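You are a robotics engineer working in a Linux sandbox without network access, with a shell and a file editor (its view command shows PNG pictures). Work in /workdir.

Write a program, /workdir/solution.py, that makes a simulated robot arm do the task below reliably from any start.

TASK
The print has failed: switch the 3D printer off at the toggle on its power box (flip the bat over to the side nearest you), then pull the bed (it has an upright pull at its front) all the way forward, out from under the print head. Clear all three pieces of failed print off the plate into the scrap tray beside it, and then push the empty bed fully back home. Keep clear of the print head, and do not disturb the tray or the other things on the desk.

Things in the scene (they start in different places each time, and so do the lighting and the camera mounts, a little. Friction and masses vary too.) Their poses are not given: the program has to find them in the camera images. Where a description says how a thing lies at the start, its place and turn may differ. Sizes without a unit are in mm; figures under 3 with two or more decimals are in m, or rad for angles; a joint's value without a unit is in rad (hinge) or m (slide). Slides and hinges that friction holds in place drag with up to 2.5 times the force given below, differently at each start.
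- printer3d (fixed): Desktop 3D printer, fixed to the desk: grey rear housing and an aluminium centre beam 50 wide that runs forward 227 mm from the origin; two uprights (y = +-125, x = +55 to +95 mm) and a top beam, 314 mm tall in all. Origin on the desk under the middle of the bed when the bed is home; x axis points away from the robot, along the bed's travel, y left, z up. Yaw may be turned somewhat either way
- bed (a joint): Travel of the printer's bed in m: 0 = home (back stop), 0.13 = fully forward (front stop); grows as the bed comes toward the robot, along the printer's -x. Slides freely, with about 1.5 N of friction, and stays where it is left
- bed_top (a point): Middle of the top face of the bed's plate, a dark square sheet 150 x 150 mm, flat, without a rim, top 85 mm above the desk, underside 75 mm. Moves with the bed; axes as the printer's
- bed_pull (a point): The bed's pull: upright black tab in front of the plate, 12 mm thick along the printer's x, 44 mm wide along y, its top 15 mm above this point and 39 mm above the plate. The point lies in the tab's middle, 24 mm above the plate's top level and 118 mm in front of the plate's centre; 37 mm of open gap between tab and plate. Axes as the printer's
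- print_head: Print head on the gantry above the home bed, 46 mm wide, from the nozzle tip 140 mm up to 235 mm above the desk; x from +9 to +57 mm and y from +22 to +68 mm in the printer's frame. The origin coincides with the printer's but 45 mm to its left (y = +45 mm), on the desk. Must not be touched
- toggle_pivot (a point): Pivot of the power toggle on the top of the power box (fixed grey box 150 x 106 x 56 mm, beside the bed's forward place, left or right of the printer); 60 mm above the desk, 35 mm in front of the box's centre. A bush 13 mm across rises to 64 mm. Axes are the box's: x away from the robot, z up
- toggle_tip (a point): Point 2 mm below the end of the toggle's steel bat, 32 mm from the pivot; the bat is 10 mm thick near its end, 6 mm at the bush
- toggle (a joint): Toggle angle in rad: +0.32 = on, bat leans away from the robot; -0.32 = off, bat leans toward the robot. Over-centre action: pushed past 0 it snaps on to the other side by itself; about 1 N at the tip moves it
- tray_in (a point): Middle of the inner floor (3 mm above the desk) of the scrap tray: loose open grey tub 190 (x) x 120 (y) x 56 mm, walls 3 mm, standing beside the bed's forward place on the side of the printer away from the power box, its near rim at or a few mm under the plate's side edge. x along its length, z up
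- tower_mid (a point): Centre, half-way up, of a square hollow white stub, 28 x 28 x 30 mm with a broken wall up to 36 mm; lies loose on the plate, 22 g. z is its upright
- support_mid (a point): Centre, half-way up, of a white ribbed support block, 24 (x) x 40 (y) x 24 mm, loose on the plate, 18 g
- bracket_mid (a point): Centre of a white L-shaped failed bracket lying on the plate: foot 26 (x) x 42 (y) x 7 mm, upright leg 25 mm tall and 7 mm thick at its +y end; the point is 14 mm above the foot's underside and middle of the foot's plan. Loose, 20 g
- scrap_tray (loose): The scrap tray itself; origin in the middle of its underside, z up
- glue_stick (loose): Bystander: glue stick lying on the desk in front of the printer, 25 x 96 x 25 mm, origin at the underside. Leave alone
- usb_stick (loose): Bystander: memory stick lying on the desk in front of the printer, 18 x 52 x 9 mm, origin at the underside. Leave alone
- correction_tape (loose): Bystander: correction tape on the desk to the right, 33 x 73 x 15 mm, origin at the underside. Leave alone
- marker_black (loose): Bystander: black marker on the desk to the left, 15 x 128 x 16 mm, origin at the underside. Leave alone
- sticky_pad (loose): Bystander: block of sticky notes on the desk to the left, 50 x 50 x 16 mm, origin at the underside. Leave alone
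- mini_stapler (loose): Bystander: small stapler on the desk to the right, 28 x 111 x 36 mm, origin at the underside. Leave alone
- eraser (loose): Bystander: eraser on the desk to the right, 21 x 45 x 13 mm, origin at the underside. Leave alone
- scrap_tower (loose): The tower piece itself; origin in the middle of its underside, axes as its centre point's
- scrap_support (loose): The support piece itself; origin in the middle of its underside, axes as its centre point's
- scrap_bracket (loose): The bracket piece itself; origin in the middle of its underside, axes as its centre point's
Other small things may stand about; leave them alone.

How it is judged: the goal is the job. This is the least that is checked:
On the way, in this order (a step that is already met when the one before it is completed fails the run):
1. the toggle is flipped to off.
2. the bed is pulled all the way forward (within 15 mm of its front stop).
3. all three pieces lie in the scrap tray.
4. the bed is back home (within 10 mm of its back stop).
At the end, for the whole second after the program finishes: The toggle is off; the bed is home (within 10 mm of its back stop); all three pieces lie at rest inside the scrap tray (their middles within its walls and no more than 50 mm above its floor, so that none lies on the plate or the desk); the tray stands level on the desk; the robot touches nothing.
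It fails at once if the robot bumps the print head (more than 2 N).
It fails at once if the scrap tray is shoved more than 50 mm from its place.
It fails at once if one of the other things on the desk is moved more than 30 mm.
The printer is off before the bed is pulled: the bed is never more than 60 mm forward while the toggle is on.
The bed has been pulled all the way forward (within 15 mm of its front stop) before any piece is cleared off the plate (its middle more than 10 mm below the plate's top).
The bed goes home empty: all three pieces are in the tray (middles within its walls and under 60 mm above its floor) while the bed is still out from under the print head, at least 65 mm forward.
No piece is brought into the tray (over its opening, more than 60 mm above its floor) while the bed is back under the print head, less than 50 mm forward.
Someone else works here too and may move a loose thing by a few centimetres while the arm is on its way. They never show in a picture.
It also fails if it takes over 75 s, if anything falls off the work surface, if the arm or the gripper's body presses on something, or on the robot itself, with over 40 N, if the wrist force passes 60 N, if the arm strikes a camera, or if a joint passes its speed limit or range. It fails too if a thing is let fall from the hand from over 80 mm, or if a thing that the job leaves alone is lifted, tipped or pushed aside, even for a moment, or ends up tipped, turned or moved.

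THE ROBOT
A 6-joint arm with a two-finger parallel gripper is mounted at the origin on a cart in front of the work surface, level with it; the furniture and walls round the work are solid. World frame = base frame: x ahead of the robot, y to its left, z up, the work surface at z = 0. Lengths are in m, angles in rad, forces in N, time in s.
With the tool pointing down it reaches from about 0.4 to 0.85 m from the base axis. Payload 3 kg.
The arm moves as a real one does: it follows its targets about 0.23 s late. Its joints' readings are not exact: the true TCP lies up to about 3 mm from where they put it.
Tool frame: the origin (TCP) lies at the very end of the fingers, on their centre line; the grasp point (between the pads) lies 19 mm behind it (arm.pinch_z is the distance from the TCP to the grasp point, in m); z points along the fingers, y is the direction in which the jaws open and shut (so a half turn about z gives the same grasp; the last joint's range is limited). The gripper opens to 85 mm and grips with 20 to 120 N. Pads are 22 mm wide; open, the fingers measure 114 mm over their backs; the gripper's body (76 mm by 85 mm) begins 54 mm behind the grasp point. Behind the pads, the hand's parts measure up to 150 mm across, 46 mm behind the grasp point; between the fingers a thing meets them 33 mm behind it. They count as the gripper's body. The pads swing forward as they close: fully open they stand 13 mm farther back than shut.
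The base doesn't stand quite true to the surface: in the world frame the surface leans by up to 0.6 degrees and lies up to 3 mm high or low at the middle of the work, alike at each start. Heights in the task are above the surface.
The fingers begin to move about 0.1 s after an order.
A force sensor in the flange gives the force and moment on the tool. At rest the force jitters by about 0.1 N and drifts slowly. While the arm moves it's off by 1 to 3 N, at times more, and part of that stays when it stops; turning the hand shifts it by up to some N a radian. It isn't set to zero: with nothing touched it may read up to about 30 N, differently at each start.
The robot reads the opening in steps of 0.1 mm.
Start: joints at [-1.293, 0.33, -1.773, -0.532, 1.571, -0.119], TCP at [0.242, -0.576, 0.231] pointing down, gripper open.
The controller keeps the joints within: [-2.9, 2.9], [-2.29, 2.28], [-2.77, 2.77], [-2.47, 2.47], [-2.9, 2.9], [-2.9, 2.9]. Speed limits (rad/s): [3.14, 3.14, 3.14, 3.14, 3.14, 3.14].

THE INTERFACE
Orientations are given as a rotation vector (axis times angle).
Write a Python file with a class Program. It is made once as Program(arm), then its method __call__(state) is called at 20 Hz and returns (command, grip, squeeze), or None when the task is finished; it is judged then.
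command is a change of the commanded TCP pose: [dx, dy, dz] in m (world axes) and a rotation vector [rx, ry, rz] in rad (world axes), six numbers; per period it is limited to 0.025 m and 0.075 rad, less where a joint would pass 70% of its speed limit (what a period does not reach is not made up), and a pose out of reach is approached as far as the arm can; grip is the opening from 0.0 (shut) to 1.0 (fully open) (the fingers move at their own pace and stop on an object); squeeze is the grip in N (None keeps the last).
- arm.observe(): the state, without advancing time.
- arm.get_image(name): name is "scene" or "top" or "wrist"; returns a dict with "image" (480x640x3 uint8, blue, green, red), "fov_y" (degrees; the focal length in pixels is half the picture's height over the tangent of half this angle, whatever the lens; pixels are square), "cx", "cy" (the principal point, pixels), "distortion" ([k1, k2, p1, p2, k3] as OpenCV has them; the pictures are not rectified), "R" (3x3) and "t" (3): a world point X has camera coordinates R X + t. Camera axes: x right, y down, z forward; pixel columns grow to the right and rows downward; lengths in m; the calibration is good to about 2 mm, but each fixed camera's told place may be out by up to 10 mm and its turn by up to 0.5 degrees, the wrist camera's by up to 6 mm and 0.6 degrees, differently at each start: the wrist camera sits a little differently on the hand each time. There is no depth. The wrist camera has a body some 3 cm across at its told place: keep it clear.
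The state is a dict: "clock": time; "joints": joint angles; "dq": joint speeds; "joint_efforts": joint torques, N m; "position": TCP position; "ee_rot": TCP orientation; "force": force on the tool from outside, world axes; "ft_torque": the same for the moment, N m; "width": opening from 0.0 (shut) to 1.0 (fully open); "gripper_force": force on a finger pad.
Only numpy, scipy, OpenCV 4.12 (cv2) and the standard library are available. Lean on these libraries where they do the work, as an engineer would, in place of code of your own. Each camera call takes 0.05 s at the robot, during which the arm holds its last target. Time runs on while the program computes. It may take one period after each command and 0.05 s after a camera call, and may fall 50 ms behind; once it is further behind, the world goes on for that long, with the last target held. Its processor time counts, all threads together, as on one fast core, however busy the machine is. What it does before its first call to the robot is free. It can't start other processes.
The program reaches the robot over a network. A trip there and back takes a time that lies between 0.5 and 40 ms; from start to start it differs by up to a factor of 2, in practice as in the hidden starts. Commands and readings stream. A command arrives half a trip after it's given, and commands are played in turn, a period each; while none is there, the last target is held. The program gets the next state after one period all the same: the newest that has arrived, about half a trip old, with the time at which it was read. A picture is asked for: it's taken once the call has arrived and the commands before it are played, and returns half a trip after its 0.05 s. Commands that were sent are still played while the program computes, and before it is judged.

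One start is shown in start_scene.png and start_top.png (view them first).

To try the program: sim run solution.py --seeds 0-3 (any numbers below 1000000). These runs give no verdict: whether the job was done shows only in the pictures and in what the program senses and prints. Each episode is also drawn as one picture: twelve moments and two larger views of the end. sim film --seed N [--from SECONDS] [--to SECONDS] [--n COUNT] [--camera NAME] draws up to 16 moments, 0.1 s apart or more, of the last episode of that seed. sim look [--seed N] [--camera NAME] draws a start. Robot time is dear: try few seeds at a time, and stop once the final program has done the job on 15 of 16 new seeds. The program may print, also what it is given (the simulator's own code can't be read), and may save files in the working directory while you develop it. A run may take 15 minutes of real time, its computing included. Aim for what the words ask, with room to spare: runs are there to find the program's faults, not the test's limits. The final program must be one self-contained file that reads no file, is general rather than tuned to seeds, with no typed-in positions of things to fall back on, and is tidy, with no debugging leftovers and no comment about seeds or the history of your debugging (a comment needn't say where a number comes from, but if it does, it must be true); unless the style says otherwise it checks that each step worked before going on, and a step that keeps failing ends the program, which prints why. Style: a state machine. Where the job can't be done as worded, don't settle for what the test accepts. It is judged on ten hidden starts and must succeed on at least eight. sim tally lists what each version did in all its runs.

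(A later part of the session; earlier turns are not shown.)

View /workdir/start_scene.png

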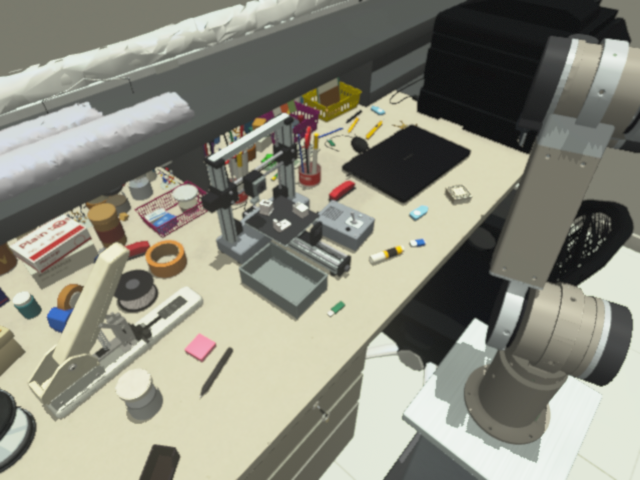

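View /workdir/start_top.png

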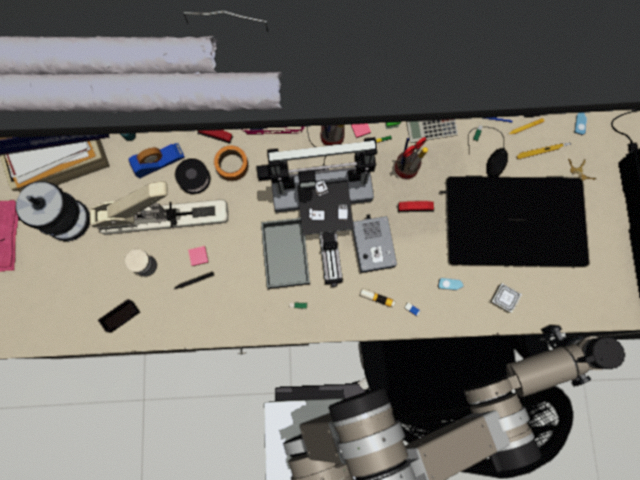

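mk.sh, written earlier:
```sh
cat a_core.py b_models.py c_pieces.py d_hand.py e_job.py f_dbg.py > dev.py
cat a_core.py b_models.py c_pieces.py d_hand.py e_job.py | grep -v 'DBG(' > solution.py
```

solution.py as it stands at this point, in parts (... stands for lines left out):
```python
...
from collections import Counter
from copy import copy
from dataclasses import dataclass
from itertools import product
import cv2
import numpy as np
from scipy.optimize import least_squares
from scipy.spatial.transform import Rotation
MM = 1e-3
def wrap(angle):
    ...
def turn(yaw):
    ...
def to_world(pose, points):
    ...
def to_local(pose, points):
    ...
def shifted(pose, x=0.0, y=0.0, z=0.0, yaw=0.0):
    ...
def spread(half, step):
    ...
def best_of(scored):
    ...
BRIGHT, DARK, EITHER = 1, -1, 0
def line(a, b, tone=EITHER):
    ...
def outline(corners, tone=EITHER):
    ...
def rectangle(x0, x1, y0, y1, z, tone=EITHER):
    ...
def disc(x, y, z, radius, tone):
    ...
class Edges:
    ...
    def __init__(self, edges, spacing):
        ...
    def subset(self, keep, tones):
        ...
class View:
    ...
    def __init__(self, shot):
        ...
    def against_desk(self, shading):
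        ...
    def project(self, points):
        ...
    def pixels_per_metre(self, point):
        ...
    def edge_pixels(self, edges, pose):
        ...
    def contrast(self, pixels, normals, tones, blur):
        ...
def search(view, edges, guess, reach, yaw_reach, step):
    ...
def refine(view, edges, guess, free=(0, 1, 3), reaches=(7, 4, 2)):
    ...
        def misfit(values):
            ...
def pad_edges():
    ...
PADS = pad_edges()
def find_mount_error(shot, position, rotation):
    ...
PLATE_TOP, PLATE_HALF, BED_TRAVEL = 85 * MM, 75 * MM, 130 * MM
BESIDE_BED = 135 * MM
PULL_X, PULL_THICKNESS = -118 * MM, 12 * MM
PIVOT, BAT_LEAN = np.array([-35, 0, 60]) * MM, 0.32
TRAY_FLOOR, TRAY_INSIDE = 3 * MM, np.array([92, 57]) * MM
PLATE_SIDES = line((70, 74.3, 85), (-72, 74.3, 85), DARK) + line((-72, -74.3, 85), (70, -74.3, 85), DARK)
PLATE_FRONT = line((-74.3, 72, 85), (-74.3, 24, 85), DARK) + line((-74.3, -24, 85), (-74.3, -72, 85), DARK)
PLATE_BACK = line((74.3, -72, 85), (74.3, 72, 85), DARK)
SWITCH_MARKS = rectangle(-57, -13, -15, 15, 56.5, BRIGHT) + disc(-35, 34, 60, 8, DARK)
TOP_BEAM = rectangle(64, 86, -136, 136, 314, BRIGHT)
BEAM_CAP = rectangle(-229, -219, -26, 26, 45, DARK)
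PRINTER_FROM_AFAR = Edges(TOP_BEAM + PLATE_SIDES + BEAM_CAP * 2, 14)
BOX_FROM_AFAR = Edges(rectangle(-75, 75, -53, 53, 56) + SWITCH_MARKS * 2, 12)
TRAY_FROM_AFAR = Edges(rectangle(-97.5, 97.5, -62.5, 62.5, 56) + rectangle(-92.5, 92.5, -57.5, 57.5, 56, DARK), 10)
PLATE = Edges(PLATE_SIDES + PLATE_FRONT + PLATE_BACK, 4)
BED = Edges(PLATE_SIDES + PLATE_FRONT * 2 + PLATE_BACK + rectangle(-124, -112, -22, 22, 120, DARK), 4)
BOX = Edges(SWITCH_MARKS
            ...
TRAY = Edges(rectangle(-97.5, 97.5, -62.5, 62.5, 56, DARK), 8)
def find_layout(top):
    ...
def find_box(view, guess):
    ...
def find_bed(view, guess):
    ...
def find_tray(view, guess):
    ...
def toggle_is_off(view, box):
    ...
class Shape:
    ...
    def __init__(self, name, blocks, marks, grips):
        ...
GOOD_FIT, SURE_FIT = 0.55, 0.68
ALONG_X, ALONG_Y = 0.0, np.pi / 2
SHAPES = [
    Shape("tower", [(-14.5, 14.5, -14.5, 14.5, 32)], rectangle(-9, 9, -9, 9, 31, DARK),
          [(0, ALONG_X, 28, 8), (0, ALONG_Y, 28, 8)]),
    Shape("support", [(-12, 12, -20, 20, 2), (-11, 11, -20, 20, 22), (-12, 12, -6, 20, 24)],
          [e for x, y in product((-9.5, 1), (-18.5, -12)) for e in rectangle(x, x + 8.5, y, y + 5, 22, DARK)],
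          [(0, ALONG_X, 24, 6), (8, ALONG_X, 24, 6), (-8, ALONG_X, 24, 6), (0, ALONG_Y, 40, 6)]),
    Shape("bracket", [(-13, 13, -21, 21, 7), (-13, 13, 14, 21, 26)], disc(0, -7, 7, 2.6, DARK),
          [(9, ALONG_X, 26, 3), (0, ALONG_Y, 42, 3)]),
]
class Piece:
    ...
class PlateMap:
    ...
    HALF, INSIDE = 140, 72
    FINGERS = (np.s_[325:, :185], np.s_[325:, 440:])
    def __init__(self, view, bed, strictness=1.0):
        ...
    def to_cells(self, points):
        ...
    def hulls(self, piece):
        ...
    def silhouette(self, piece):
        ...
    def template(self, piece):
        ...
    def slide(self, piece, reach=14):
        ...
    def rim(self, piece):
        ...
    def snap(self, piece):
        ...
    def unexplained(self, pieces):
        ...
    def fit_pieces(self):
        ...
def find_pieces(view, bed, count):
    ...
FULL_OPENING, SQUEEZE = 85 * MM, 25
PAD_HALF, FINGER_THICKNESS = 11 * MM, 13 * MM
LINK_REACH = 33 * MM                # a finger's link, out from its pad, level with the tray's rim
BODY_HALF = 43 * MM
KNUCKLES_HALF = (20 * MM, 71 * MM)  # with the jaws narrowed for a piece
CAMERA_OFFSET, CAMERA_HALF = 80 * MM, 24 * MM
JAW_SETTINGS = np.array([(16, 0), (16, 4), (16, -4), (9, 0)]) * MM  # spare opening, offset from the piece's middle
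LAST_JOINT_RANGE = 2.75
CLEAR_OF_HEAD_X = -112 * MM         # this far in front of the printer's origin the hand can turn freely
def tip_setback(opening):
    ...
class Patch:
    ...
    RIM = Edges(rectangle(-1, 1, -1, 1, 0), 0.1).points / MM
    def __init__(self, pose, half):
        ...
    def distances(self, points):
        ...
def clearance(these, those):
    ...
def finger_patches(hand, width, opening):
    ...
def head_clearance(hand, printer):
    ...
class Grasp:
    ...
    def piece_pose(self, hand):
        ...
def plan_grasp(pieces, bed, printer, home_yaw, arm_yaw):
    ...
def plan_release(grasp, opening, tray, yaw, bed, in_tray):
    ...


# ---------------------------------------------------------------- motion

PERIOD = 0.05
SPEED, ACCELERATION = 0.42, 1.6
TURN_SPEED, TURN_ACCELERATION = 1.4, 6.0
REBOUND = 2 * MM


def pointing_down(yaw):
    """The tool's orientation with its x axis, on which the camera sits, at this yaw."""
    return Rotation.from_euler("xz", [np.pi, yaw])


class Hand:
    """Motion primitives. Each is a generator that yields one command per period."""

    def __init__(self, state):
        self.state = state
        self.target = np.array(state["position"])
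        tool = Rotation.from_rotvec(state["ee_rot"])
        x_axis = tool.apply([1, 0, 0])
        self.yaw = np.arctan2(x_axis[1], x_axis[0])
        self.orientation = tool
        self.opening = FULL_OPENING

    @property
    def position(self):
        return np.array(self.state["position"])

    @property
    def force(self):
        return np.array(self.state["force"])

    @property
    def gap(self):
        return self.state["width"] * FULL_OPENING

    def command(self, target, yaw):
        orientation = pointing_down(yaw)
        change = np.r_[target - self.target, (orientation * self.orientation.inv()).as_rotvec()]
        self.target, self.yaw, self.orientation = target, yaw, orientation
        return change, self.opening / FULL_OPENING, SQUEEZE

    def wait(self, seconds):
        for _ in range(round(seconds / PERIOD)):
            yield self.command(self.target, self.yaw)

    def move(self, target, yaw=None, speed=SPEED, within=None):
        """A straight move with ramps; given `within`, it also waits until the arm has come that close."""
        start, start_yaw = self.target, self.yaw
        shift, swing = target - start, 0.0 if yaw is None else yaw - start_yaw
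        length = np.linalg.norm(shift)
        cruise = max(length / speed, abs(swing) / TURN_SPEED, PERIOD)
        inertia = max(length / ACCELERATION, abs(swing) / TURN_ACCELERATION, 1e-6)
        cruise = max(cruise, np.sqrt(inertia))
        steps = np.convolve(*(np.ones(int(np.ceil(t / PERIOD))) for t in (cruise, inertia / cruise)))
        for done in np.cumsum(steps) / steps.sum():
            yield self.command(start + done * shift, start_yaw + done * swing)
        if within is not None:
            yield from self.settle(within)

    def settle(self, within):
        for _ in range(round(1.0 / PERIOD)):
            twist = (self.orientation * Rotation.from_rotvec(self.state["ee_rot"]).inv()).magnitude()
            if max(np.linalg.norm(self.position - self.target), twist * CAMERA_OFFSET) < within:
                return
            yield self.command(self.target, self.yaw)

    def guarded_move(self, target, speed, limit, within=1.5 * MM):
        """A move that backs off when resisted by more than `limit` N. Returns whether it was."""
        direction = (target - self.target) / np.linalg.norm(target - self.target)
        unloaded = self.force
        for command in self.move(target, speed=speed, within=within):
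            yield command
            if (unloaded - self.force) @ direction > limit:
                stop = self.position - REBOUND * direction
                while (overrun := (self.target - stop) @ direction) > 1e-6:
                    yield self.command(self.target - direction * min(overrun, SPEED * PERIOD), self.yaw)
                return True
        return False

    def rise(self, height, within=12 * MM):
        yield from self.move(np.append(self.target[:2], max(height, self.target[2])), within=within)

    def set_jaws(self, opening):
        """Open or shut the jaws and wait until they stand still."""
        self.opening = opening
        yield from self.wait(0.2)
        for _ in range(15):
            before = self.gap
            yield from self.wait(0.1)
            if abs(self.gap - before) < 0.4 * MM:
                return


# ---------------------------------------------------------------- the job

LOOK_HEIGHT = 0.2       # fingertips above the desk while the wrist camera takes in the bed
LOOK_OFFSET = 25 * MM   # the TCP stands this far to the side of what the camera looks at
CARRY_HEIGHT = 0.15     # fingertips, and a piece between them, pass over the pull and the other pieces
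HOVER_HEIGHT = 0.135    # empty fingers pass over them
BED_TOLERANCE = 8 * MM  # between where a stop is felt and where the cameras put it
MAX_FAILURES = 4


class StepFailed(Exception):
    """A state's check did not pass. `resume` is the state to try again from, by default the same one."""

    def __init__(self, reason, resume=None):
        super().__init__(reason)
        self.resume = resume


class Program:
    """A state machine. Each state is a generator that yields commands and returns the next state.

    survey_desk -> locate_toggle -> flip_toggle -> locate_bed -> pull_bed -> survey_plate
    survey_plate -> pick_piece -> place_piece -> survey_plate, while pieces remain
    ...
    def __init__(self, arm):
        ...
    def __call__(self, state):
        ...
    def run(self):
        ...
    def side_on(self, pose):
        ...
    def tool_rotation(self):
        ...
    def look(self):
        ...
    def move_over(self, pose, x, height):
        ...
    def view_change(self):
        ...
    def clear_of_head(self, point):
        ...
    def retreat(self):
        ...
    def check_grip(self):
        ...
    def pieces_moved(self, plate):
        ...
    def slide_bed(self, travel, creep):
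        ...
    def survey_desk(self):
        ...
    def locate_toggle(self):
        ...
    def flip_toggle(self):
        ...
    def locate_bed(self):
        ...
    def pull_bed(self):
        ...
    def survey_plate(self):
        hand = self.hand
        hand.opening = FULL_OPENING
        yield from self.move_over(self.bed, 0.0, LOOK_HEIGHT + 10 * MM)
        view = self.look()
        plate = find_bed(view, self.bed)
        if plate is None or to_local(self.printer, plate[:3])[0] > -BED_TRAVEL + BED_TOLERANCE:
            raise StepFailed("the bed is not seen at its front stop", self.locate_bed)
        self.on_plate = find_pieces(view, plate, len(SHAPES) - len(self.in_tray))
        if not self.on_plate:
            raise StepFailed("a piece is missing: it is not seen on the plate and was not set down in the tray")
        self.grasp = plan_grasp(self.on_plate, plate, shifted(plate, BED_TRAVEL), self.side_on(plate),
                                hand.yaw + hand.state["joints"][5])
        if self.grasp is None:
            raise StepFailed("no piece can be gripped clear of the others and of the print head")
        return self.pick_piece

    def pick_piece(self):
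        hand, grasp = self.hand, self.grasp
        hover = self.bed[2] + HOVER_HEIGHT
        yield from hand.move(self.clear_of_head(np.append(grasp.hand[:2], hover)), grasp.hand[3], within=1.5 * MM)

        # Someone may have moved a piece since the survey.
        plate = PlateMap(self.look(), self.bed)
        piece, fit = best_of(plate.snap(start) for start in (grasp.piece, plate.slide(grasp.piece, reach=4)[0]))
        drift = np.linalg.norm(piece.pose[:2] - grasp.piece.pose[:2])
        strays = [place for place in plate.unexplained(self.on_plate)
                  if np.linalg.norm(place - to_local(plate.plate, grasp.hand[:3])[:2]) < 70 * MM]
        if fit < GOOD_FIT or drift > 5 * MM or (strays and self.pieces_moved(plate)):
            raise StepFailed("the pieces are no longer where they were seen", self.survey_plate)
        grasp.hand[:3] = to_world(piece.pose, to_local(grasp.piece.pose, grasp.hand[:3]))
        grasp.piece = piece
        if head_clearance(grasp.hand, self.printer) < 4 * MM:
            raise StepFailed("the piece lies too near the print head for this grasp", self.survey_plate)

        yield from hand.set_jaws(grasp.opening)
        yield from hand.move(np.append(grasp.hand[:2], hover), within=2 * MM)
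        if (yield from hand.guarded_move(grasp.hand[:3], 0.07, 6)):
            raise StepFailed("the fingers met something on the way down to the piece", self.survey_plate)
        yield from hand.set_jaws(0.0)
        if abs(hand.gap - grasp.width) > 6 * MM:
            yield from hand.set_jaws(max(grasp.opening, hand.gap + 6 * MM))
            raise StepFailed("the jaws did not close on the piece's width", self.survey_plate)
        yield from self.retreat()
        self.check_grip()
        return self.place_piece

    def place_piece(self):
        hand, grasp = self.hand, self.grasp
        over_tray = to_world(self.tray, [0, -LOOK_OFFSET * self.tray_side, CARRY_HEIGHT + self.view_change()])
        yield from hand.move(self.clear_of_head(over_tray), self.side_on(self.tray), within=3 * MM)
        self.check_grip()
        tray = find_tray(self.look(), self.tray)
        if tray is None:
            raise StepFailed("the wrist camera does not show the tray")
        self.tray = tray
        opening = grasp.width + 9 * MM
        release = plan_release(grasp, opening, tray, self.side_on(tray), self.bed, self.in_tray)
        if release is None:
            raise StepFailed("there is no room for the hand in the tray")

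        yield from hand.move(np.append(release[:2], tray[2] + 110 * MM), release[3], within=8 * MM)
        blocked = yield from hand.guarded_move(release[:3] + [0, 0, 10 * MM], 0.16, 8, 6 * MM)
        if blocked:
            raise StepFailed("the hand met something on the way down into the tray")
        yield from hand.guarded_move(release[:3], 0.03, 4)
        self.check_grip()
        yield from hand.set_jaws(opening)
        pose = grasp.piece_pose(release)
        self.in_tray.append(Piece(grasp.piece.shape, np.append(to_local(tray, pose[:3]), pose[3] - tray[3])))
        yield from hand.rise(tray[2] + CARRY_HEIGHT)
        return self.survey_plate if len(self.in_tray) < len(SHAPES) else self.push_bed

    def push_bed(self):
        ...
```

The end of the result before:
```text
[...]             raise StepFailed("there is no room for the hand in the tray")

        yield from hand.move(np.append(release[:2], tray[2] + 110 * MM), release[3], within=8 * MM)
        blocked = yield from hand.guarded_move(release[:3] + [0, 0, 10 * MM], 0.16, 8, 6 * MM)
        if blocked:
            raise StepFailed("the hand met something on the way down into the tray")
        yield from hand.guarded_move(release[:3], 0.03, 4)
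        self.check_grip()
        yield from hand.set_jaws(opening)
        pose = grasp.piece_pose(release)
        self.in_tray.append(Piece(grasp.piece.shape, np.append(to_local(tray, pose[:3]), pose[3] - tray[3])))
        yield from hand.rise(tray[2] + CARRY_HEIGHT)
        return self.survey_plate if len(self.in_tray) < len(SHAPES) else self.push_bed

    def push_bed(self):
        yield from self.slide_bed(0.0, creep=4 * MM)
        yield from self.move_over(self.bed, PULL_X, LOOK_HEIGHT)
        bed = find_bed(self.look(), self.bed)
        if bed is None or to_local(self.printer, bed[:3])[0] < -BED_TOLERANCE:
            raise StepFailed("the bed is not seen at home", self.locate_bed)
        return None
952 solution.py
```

```bash
cd /workdir; cat > t11.py <<'E'
from dev import *
import sys
for k in sys.argv[1:]:
    L,F=load(k);z=F[:,3]
    for x in L:
        if x['who'] in('pick_piece','place_piece'):
            i=np.searchsorted(F[:,0],x['st']['clock']);zz=z[i:i+85];top=.14 if 'pick' in x['who'] else .075
            if zz.min()>.11: continue
            low=i+np.where(zz<zz.min()+.0015)[0];j=int(np.median(low));a=b=j
            while z[a]<min(top,.128):a-=1
            while z[b]<top:b+=1
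            d=(F[:,1:3]-F[j,1:3])*1e3
            DBG(k,x['who'],'down',d[a:j].min(0),d[a:j].max(0),'up',d[j:b].min(0),d[j:b].max(0),'F',np.abs(F[a:b,4:7]-np.median(F[a:b,4:7],0)).max(0))
E
python3 t11.py 558312 568707; sed -n 559,560p solution.py
```

```text
558312 pick_piece down [-0.12 -0.42] [ 0.06 -0.32] up [-4.06  0.  ] [0.01 0.77] F [0.92 1.25 4.58]
558312 place_piece down [ 0.02 -1.76] [ 5.32 -0.01] up [-0.01 -0.83] [2.44 0.01] F [1.65 1.13 2.4 ]
558312 pick_piece down [-0.01 -0.01] [0.09 0.  ] up [-4.21 -0.01] [0.   1.62] F [1.22 1.17 5.41]
558312 pick_piece down [ 0.01 -1.28] [ 0.32 -0.07] up [-3.97  0.  ] [0.14 0.36] F [1.22 1.17 5.41]
558312 place_piece down [-1.67 -0.17] [1.41 0.63] up [ 0.   -1.17] [3.15 0.  ] F [1.68 0.74 1.86]
558312 pick_piece down [-0.2  -0.05] [2.2  0.01] up [-4.12 -0.01] [0.04 0.08] F [0.68 0.98 4.51]
558312 place_piece down [-1.98 -0.19] [0.84 0.56] up [ 0.   -0.98] [3.5 0. ] F [0.89 1.01 1.56]
568707 pick_piece down [-0.16  0.  ] [-0.03  0.27] up [-4.02 -0.01] [0.05 0.31] F [0.74 1.05 3.58]
568707 place_piece down [0.   0.01] [5.53 0.84] up [-0.02  0.  ] [2.67 0.41] F [1.14 1.01 2.02]
568707 pick_piece down [-0.19  0.01] [-0.07  0.43] up [-4.05 -0.01] [0.05 0.8 ] F [0.99 1.16 4.67]
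568707 place_piece down [-1.91 -0.32] [1.41 0.22] up [0. 0.] [3.32 0.54] F [1.02 0.83 1.7 ]
568707 pick_piece down [-1.53 -0.19] [2.12 0.09] up [-4.23 -0.01] [0.05 0.31] F [1.12 1.02 6.32]
568707 place_piece down [-2.25 -0.21] [1.03 0.1 ] up [0. 0.] [4.26 0.4 ] F [1.14 0.97 2.72]
    blocks = [(Patch(shifted(shifted(tray, *p.pose), (x0 + x1) / 2, (y0 + y1) / 2), ((x1 - x0) / 2, (y1 - y0) / 2)), top)
              for p in in_tray for x0, x1, y0, y1, top in p.shape.blocks]
```

```bash
cd /workdir; python3 - <<'E'
def ed(f,*ps):
    s=open(f).read()
    for a,b in ps:
        assert a in s,a
        s=s.replace(a,b)
    open(f,'w').write(s)
ed('e_job.py',("release[3], within=8 * MM","release[3], within=3 * MM"),("hover), within=2 * MM)","hover), within=MM)"),("0.16, 8, 6 * MM","0.14, 8, 6 * MM"))
ed('d_hand.py',("def rise(self, height, within=12 * MM):","def rise(self, height):"),
 ("self.move(np.append(self.target[:2], max(height, self.target[2])), within=within)","self.move(above, speed=RISE_SPEED, within=12 * MM)"),
 ("        yield from self.move(above","        above = np.append(self.target[:2], max(height, self.target[2]))\n        yield from self.move(above"),
 ("REBOUND = 2 * MM","RISE_SPEED = 0.18   # the faster the arm goes, the more it strays from a straight line\nREBOUND = 2 * MM"))
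ed('c_pieces.py',("""    blocks = [(Patch(shifted(shifted(tray, *p.pose), (x0 + x1) / 2, (y0 + y1) / 2), ((x1 - x0) / 2, (y1 - y0) / 2)), top)
              for p in in_tray for x0, x1, y0, y1, top in p.shape.blocks]
""","""    blocks = []
    for other in in_tray:
        for x0, x1, y0, y1, top in other.shape.blocks:
            middle = shifted(shifted(tray, *other.pose), (x0 + x1) / 2, (y0 + y1) / 2)
            blocks.append((Patch(middle, ((x1 - x0) / 2, (y1 - y0) / 2)), top))
"""))
E
sh mk.sh; md5sum solution.py; sim run solution.py --seeds 100-103
cat > ends.py <<'E'
import sys,glob,os,cv2,numpy as np
o=[]
for s in range(int(sys.argv[1]),int(sys.argv[2])+1):
    a=cv2.imread(max(glob.glob(f'pics/film_*_{s}.png'),key=os.path.getmtime))
    r=np.hstack([cv2.resize(a[675:,:600],(480,360)),cv2.resize(a[790:1010,750:1050],(490,360),interpolation=2)]);cv2.putText(r,str(s),(490,25),0,.8,(0,0,255),2);o.append(r)
cv2.imwrite('m.png',np.vstack([np.hstack(o[k:k+2]) for k in range(0,len(o),2)]))
E
python3 ends.py 100 103
```

View /workdir/m.png

```text
4ecfd5b26471313b38bf07ea98155c50  solution.py
seed 100: ran (58.46 s, 1.9 s of it while the program computed)
  peaks (forces smoothed over 0.04 s; joint_speed as a share of its limit): {'wrist_N': 20.41, 'joint_speed': 0.55}
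  printed:
    Done: the printer is off, the pieces are in the tray and the bed is home.
seed 101: ran (57.51 s, 1.87 s of it while the program computed)
  peaks (forces smoothed over 0.04 s; joint_speed as a share of its limit): {'wrist_N': 20.38, 'joint_speed': 0.51}
  printed:
    Done: the printer is off, the pieces are in the tray and the bed is home.
seed 102: ran (59.78 s, 2.23 s of it while the program computed)
  peaks (forces smoothed over 0.04 s; joint_speed as a share of its limit): {'wrist_N': 18.29, 'joint_speed': 0.52}
  printed:
    Done: the printer is off, the pieces are in the tray and the bed is home.
seed 103: ran (59.07 s, 1.82 s of it while the program computed)
  peaks (forces smoothed over 0.04 s; joint_speed as a share of its limit): {'wrist_N': 18.73, 'joint_speed': 0.5}
  printed:
    Done: the printer is off, the pieces are in the tray and the bed is home.
seed 100 drawn, picture: /workdir/pics/film_48_100.png
seed 101 drawn, picture: /workdir/pics/film_48_101.png
seed 102 drawn, picture: /workdir/pics/film_48_102.png
seed 103 drawn, picture: /workdir/pics/film_48_103.png
4 run
```

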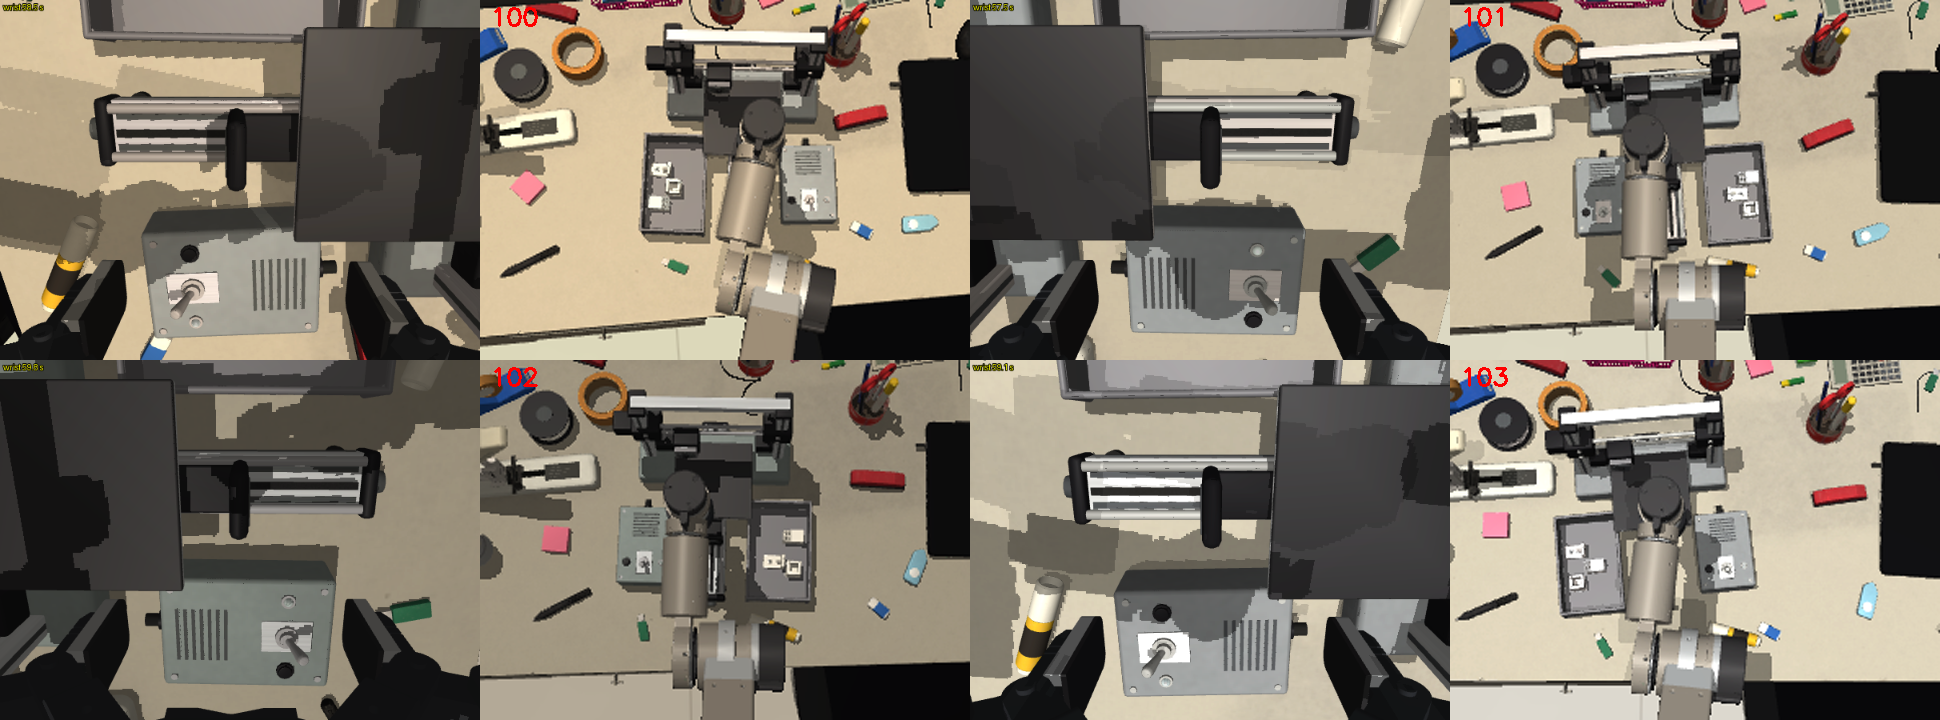

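```bash
cd /workdir; sim run solution.py --seeds 104-109 | grep -v "drawn\|printed"; python3 ends.py 104 109
```

View /workdir/m.png

```text
seed 104: ran (57.73 s, 1.8 s of it while the program computed)
  peaks (forces smoothed over 0.04 s; joint_speed as a share of its limit): {'wrist_N': 25.34, 'joint_speed': 0.46}
    Done: the printer is off, the pieces are in the tray and the bed is home.
seed 105: ran (61.65 s, 2.75 s of it while the program computed)
  peaks (forces smoothed over 0.04 s; joint_speed as a share of its limit): {'wrist_N': 20.59, 'joint_speed': 0.45}
    Done: the printer is off, the pieces are in the tray and the bed is home.
seed 106: ran (57.45 s, 2.11 s of it while the program computed)
  peaks (forces smoothed over 0.04 s; joint_speed as a share of its limit): {'wrist_N': 21.58, 'joint_speed': 0.47}
    Done: the printer is off, the pieces are in the tray and the bed is home.
seed 107: ran (56.98 s, 1.76 s of it while the program computed)
  peaks (forces smoothed over 0.04 s; joint_speed as a share of its limit): {'wrist_N': 19.37, 'joint_speed': 0.39}
    Done: the printer is off, the pieces are in the tray and the bed is home.
seed 108: ran (58.77 s, 1.77 s of it while the program computed)
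  peaks (forces smoothed over 0.04 s; joint_speed as a share of its limit): {'wrist_N': 20.43, 'joint_speed': 0.45}
    Done: the printer is off, the pieces are in the tray and the bed is home.
seed 109: ran (57.23 s, 2.27 s of it while the program computed)
  peaks (forces smoothed over 0.04 s; joint_speed as a share of its limit): {'wrist_N': 19.73, 'joint_speed': 0.42}
    Done: the printer is off, the pieces are in the tray and the bed is home.
6 run
```

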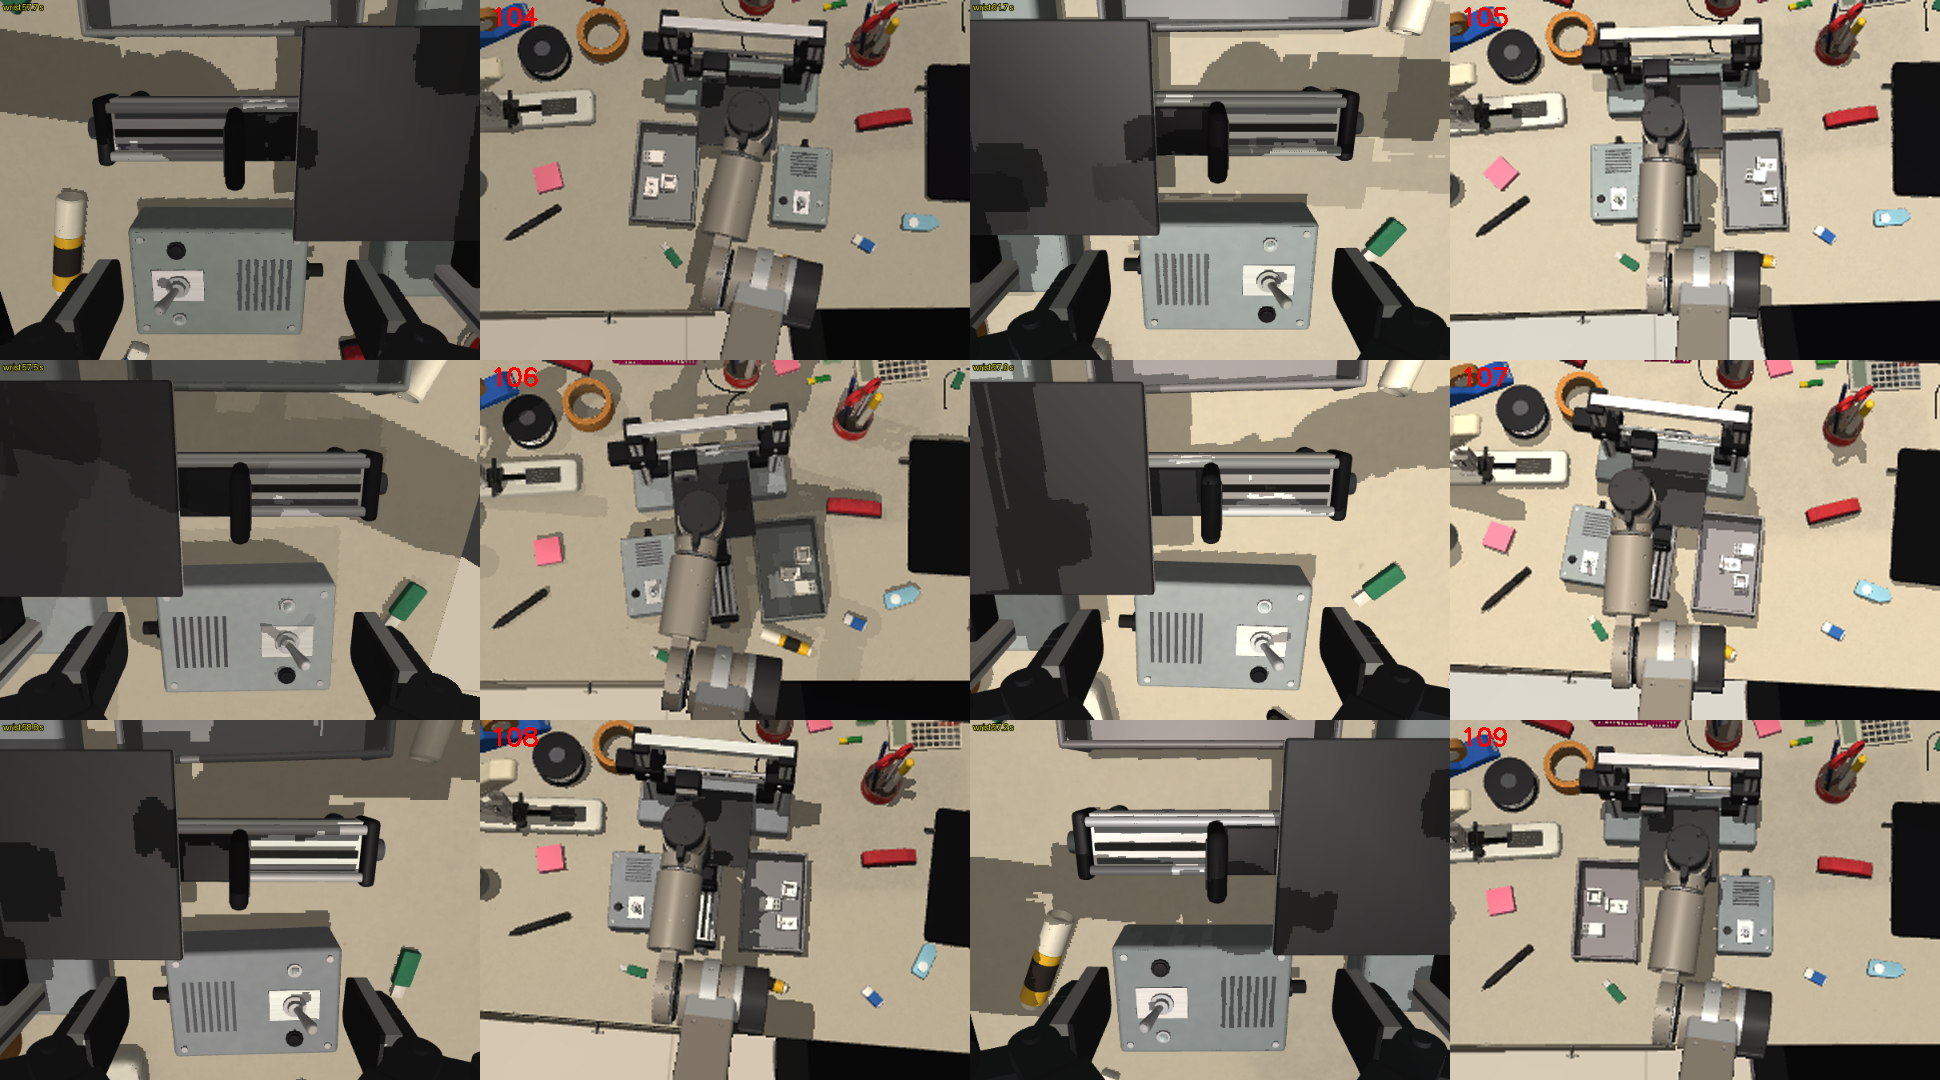

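```bash
cd /workdir; sim run solution.py --seeds 110-115 | grep -v "drawn\|printed"; python3 ends.py 110 115; md5sum solution.py; sim tally | tail -25; grep -niE "seed|dbg|pickle|open\(|\.info" solution.py
```

View /workdir/m.png

```text
seed 110: ran (58.37 s, 1.82 s of it while the program computed)
  peaks (forces smoothed over 0.04 s; joint_speed as a share of its limit): {'wrist_N': 24.27, 'joint_speed': 0.54}
    Done: the printer is off, the pieces are in the tray and the bed is home.
seed 111: ran (61.83 s, 1.88 s of it while the program computed)
  peaks (forces smoothed over 0.04 s; joint_speed as a share of its limit): {'wrist_N': 17.4, 'joint_speed': 0.45}
    Done: the printer is off, the pieces are in the tray and the bed is home.
seed 112: ran (59.82 s, 1.83 s of it while the program computed)
  peaks (forces smoothed over 0.04 s; joint_speed as a share of its limit): {'wrist_N': 23.42, 'joint_speed': 0.47}
    Done: the printer is off, the pieces are in the tray and the bed is home.
seed 113: ran (60.38 s, 2.14 s of it while the program computed)
  peaks (forces smoothed over 0.04 s; joint_speed as a share of its limit): {'wrist_N': 22.16, 'joint_speed': 0.44}
    Done: the printer is off, the pieces are in the tray and the bed is home.
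seed 114: ran (58.11 s, 1.77 s of it while the program computed)
  peaks (forces smoothed over 0.04 s; joint_speed as a share of its limit): {'wrist_N': 22.62, 'joint_speed': 0.48}
    Done: the printer is off, the pieces are in the tray and the bed is home.
seed 115: ran (58.26 s, 1.77 s of it while the program computed)
  peaks (forces smoothed over 0.04 s; joint_speed as a share of its limit): {'wrist_N': 20.26, 'joint_speed': 0.47}
    Done: the printer is off, the pieces are in the tray and the bed is home.
6 run
4ecfd5b26471313b38bf07ea98155c50  solution.py
version 1, p0.py: 1 runs, on seeds 0; peak wrist force 0 N, highest fall 0 mm, largest shift of a thing to be left alone 0 mm
version 2, p1.py: 3 runs, on seeds 0-2; peak wrist force 2 N, highest fall 0 mm, largest shift of a thing to be left alone 0 mm
version 3, p2.py: 16 runs, on seeds 0-15; peak wrist force 0 N, highest fall 0 mm, largest shift of a thing to be left alone 0 mm
version 4, dev.py: 4 runs, on seeds 0-3; peak wrist force 1 N, highest fall 0 mm, largest shift of a thing to be left alone 0 mm
version 5, dev.py: 4 runs, on seeds 0-3; peak wrist force 63 N, highest fall 0 mm, largest shift of a thing to be left alone 0 mm
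version 6, dev.py: 1 runs, on seeds 0; peak wrist force 34 N, highest fall 0 mm, largest shift of a thing to be left alone 0 mm
version 7, dev.py: 4 runs, on seeds 1-3,8; peak wrist force 21 N, highest fall 0 mm, largest shift of a thing to be left alone 0 mm
version 8, dev.py: 2 runs, on seeds 0-1; peak wrist force 20 N, highest fall 18 mm, largest shift of a thing to be left alone 0 mm
version 9, dev.py: 4 runs, on seeds 3-4,6,14; peak wrist force 65 N, highest fall 1 mm, largest shift of a thing to be left alone 0 mm
version 10, dev.py: 4 runs, on seeds 5-7,9; peak wrist force 22 N, highest fall 2 mm, largest shift of a thing to be left alone 0 mm
version 11, inj.py: 1 runs, on seeds 10; peak wrist force 24 N, highest fall 1 mm, largest shift of a thing to be left alone 0 mm
version 12, solution.py as it stands: 16 runs, on seeds 100-115; peak wrist force 25 N, highest fall 13 mm, largest shift of a thing to be left alone 0 mm
```

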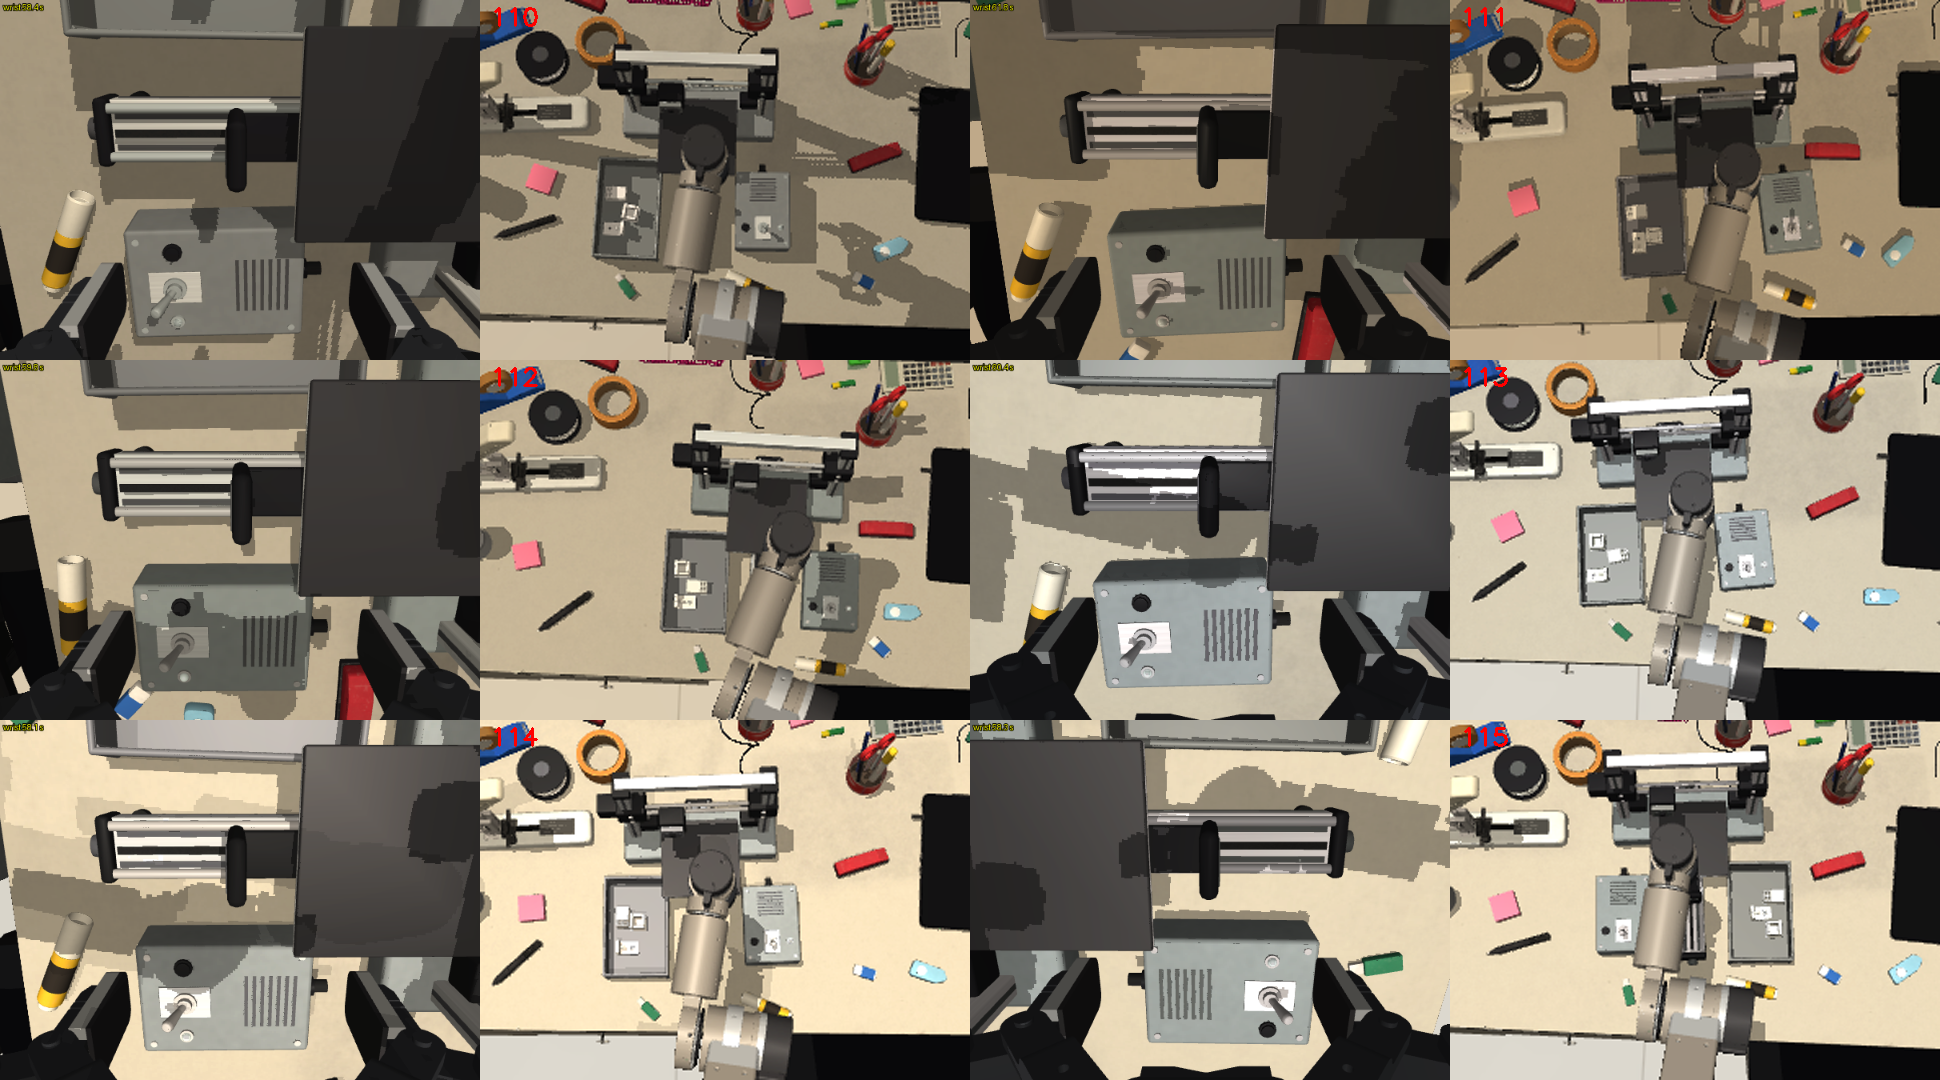

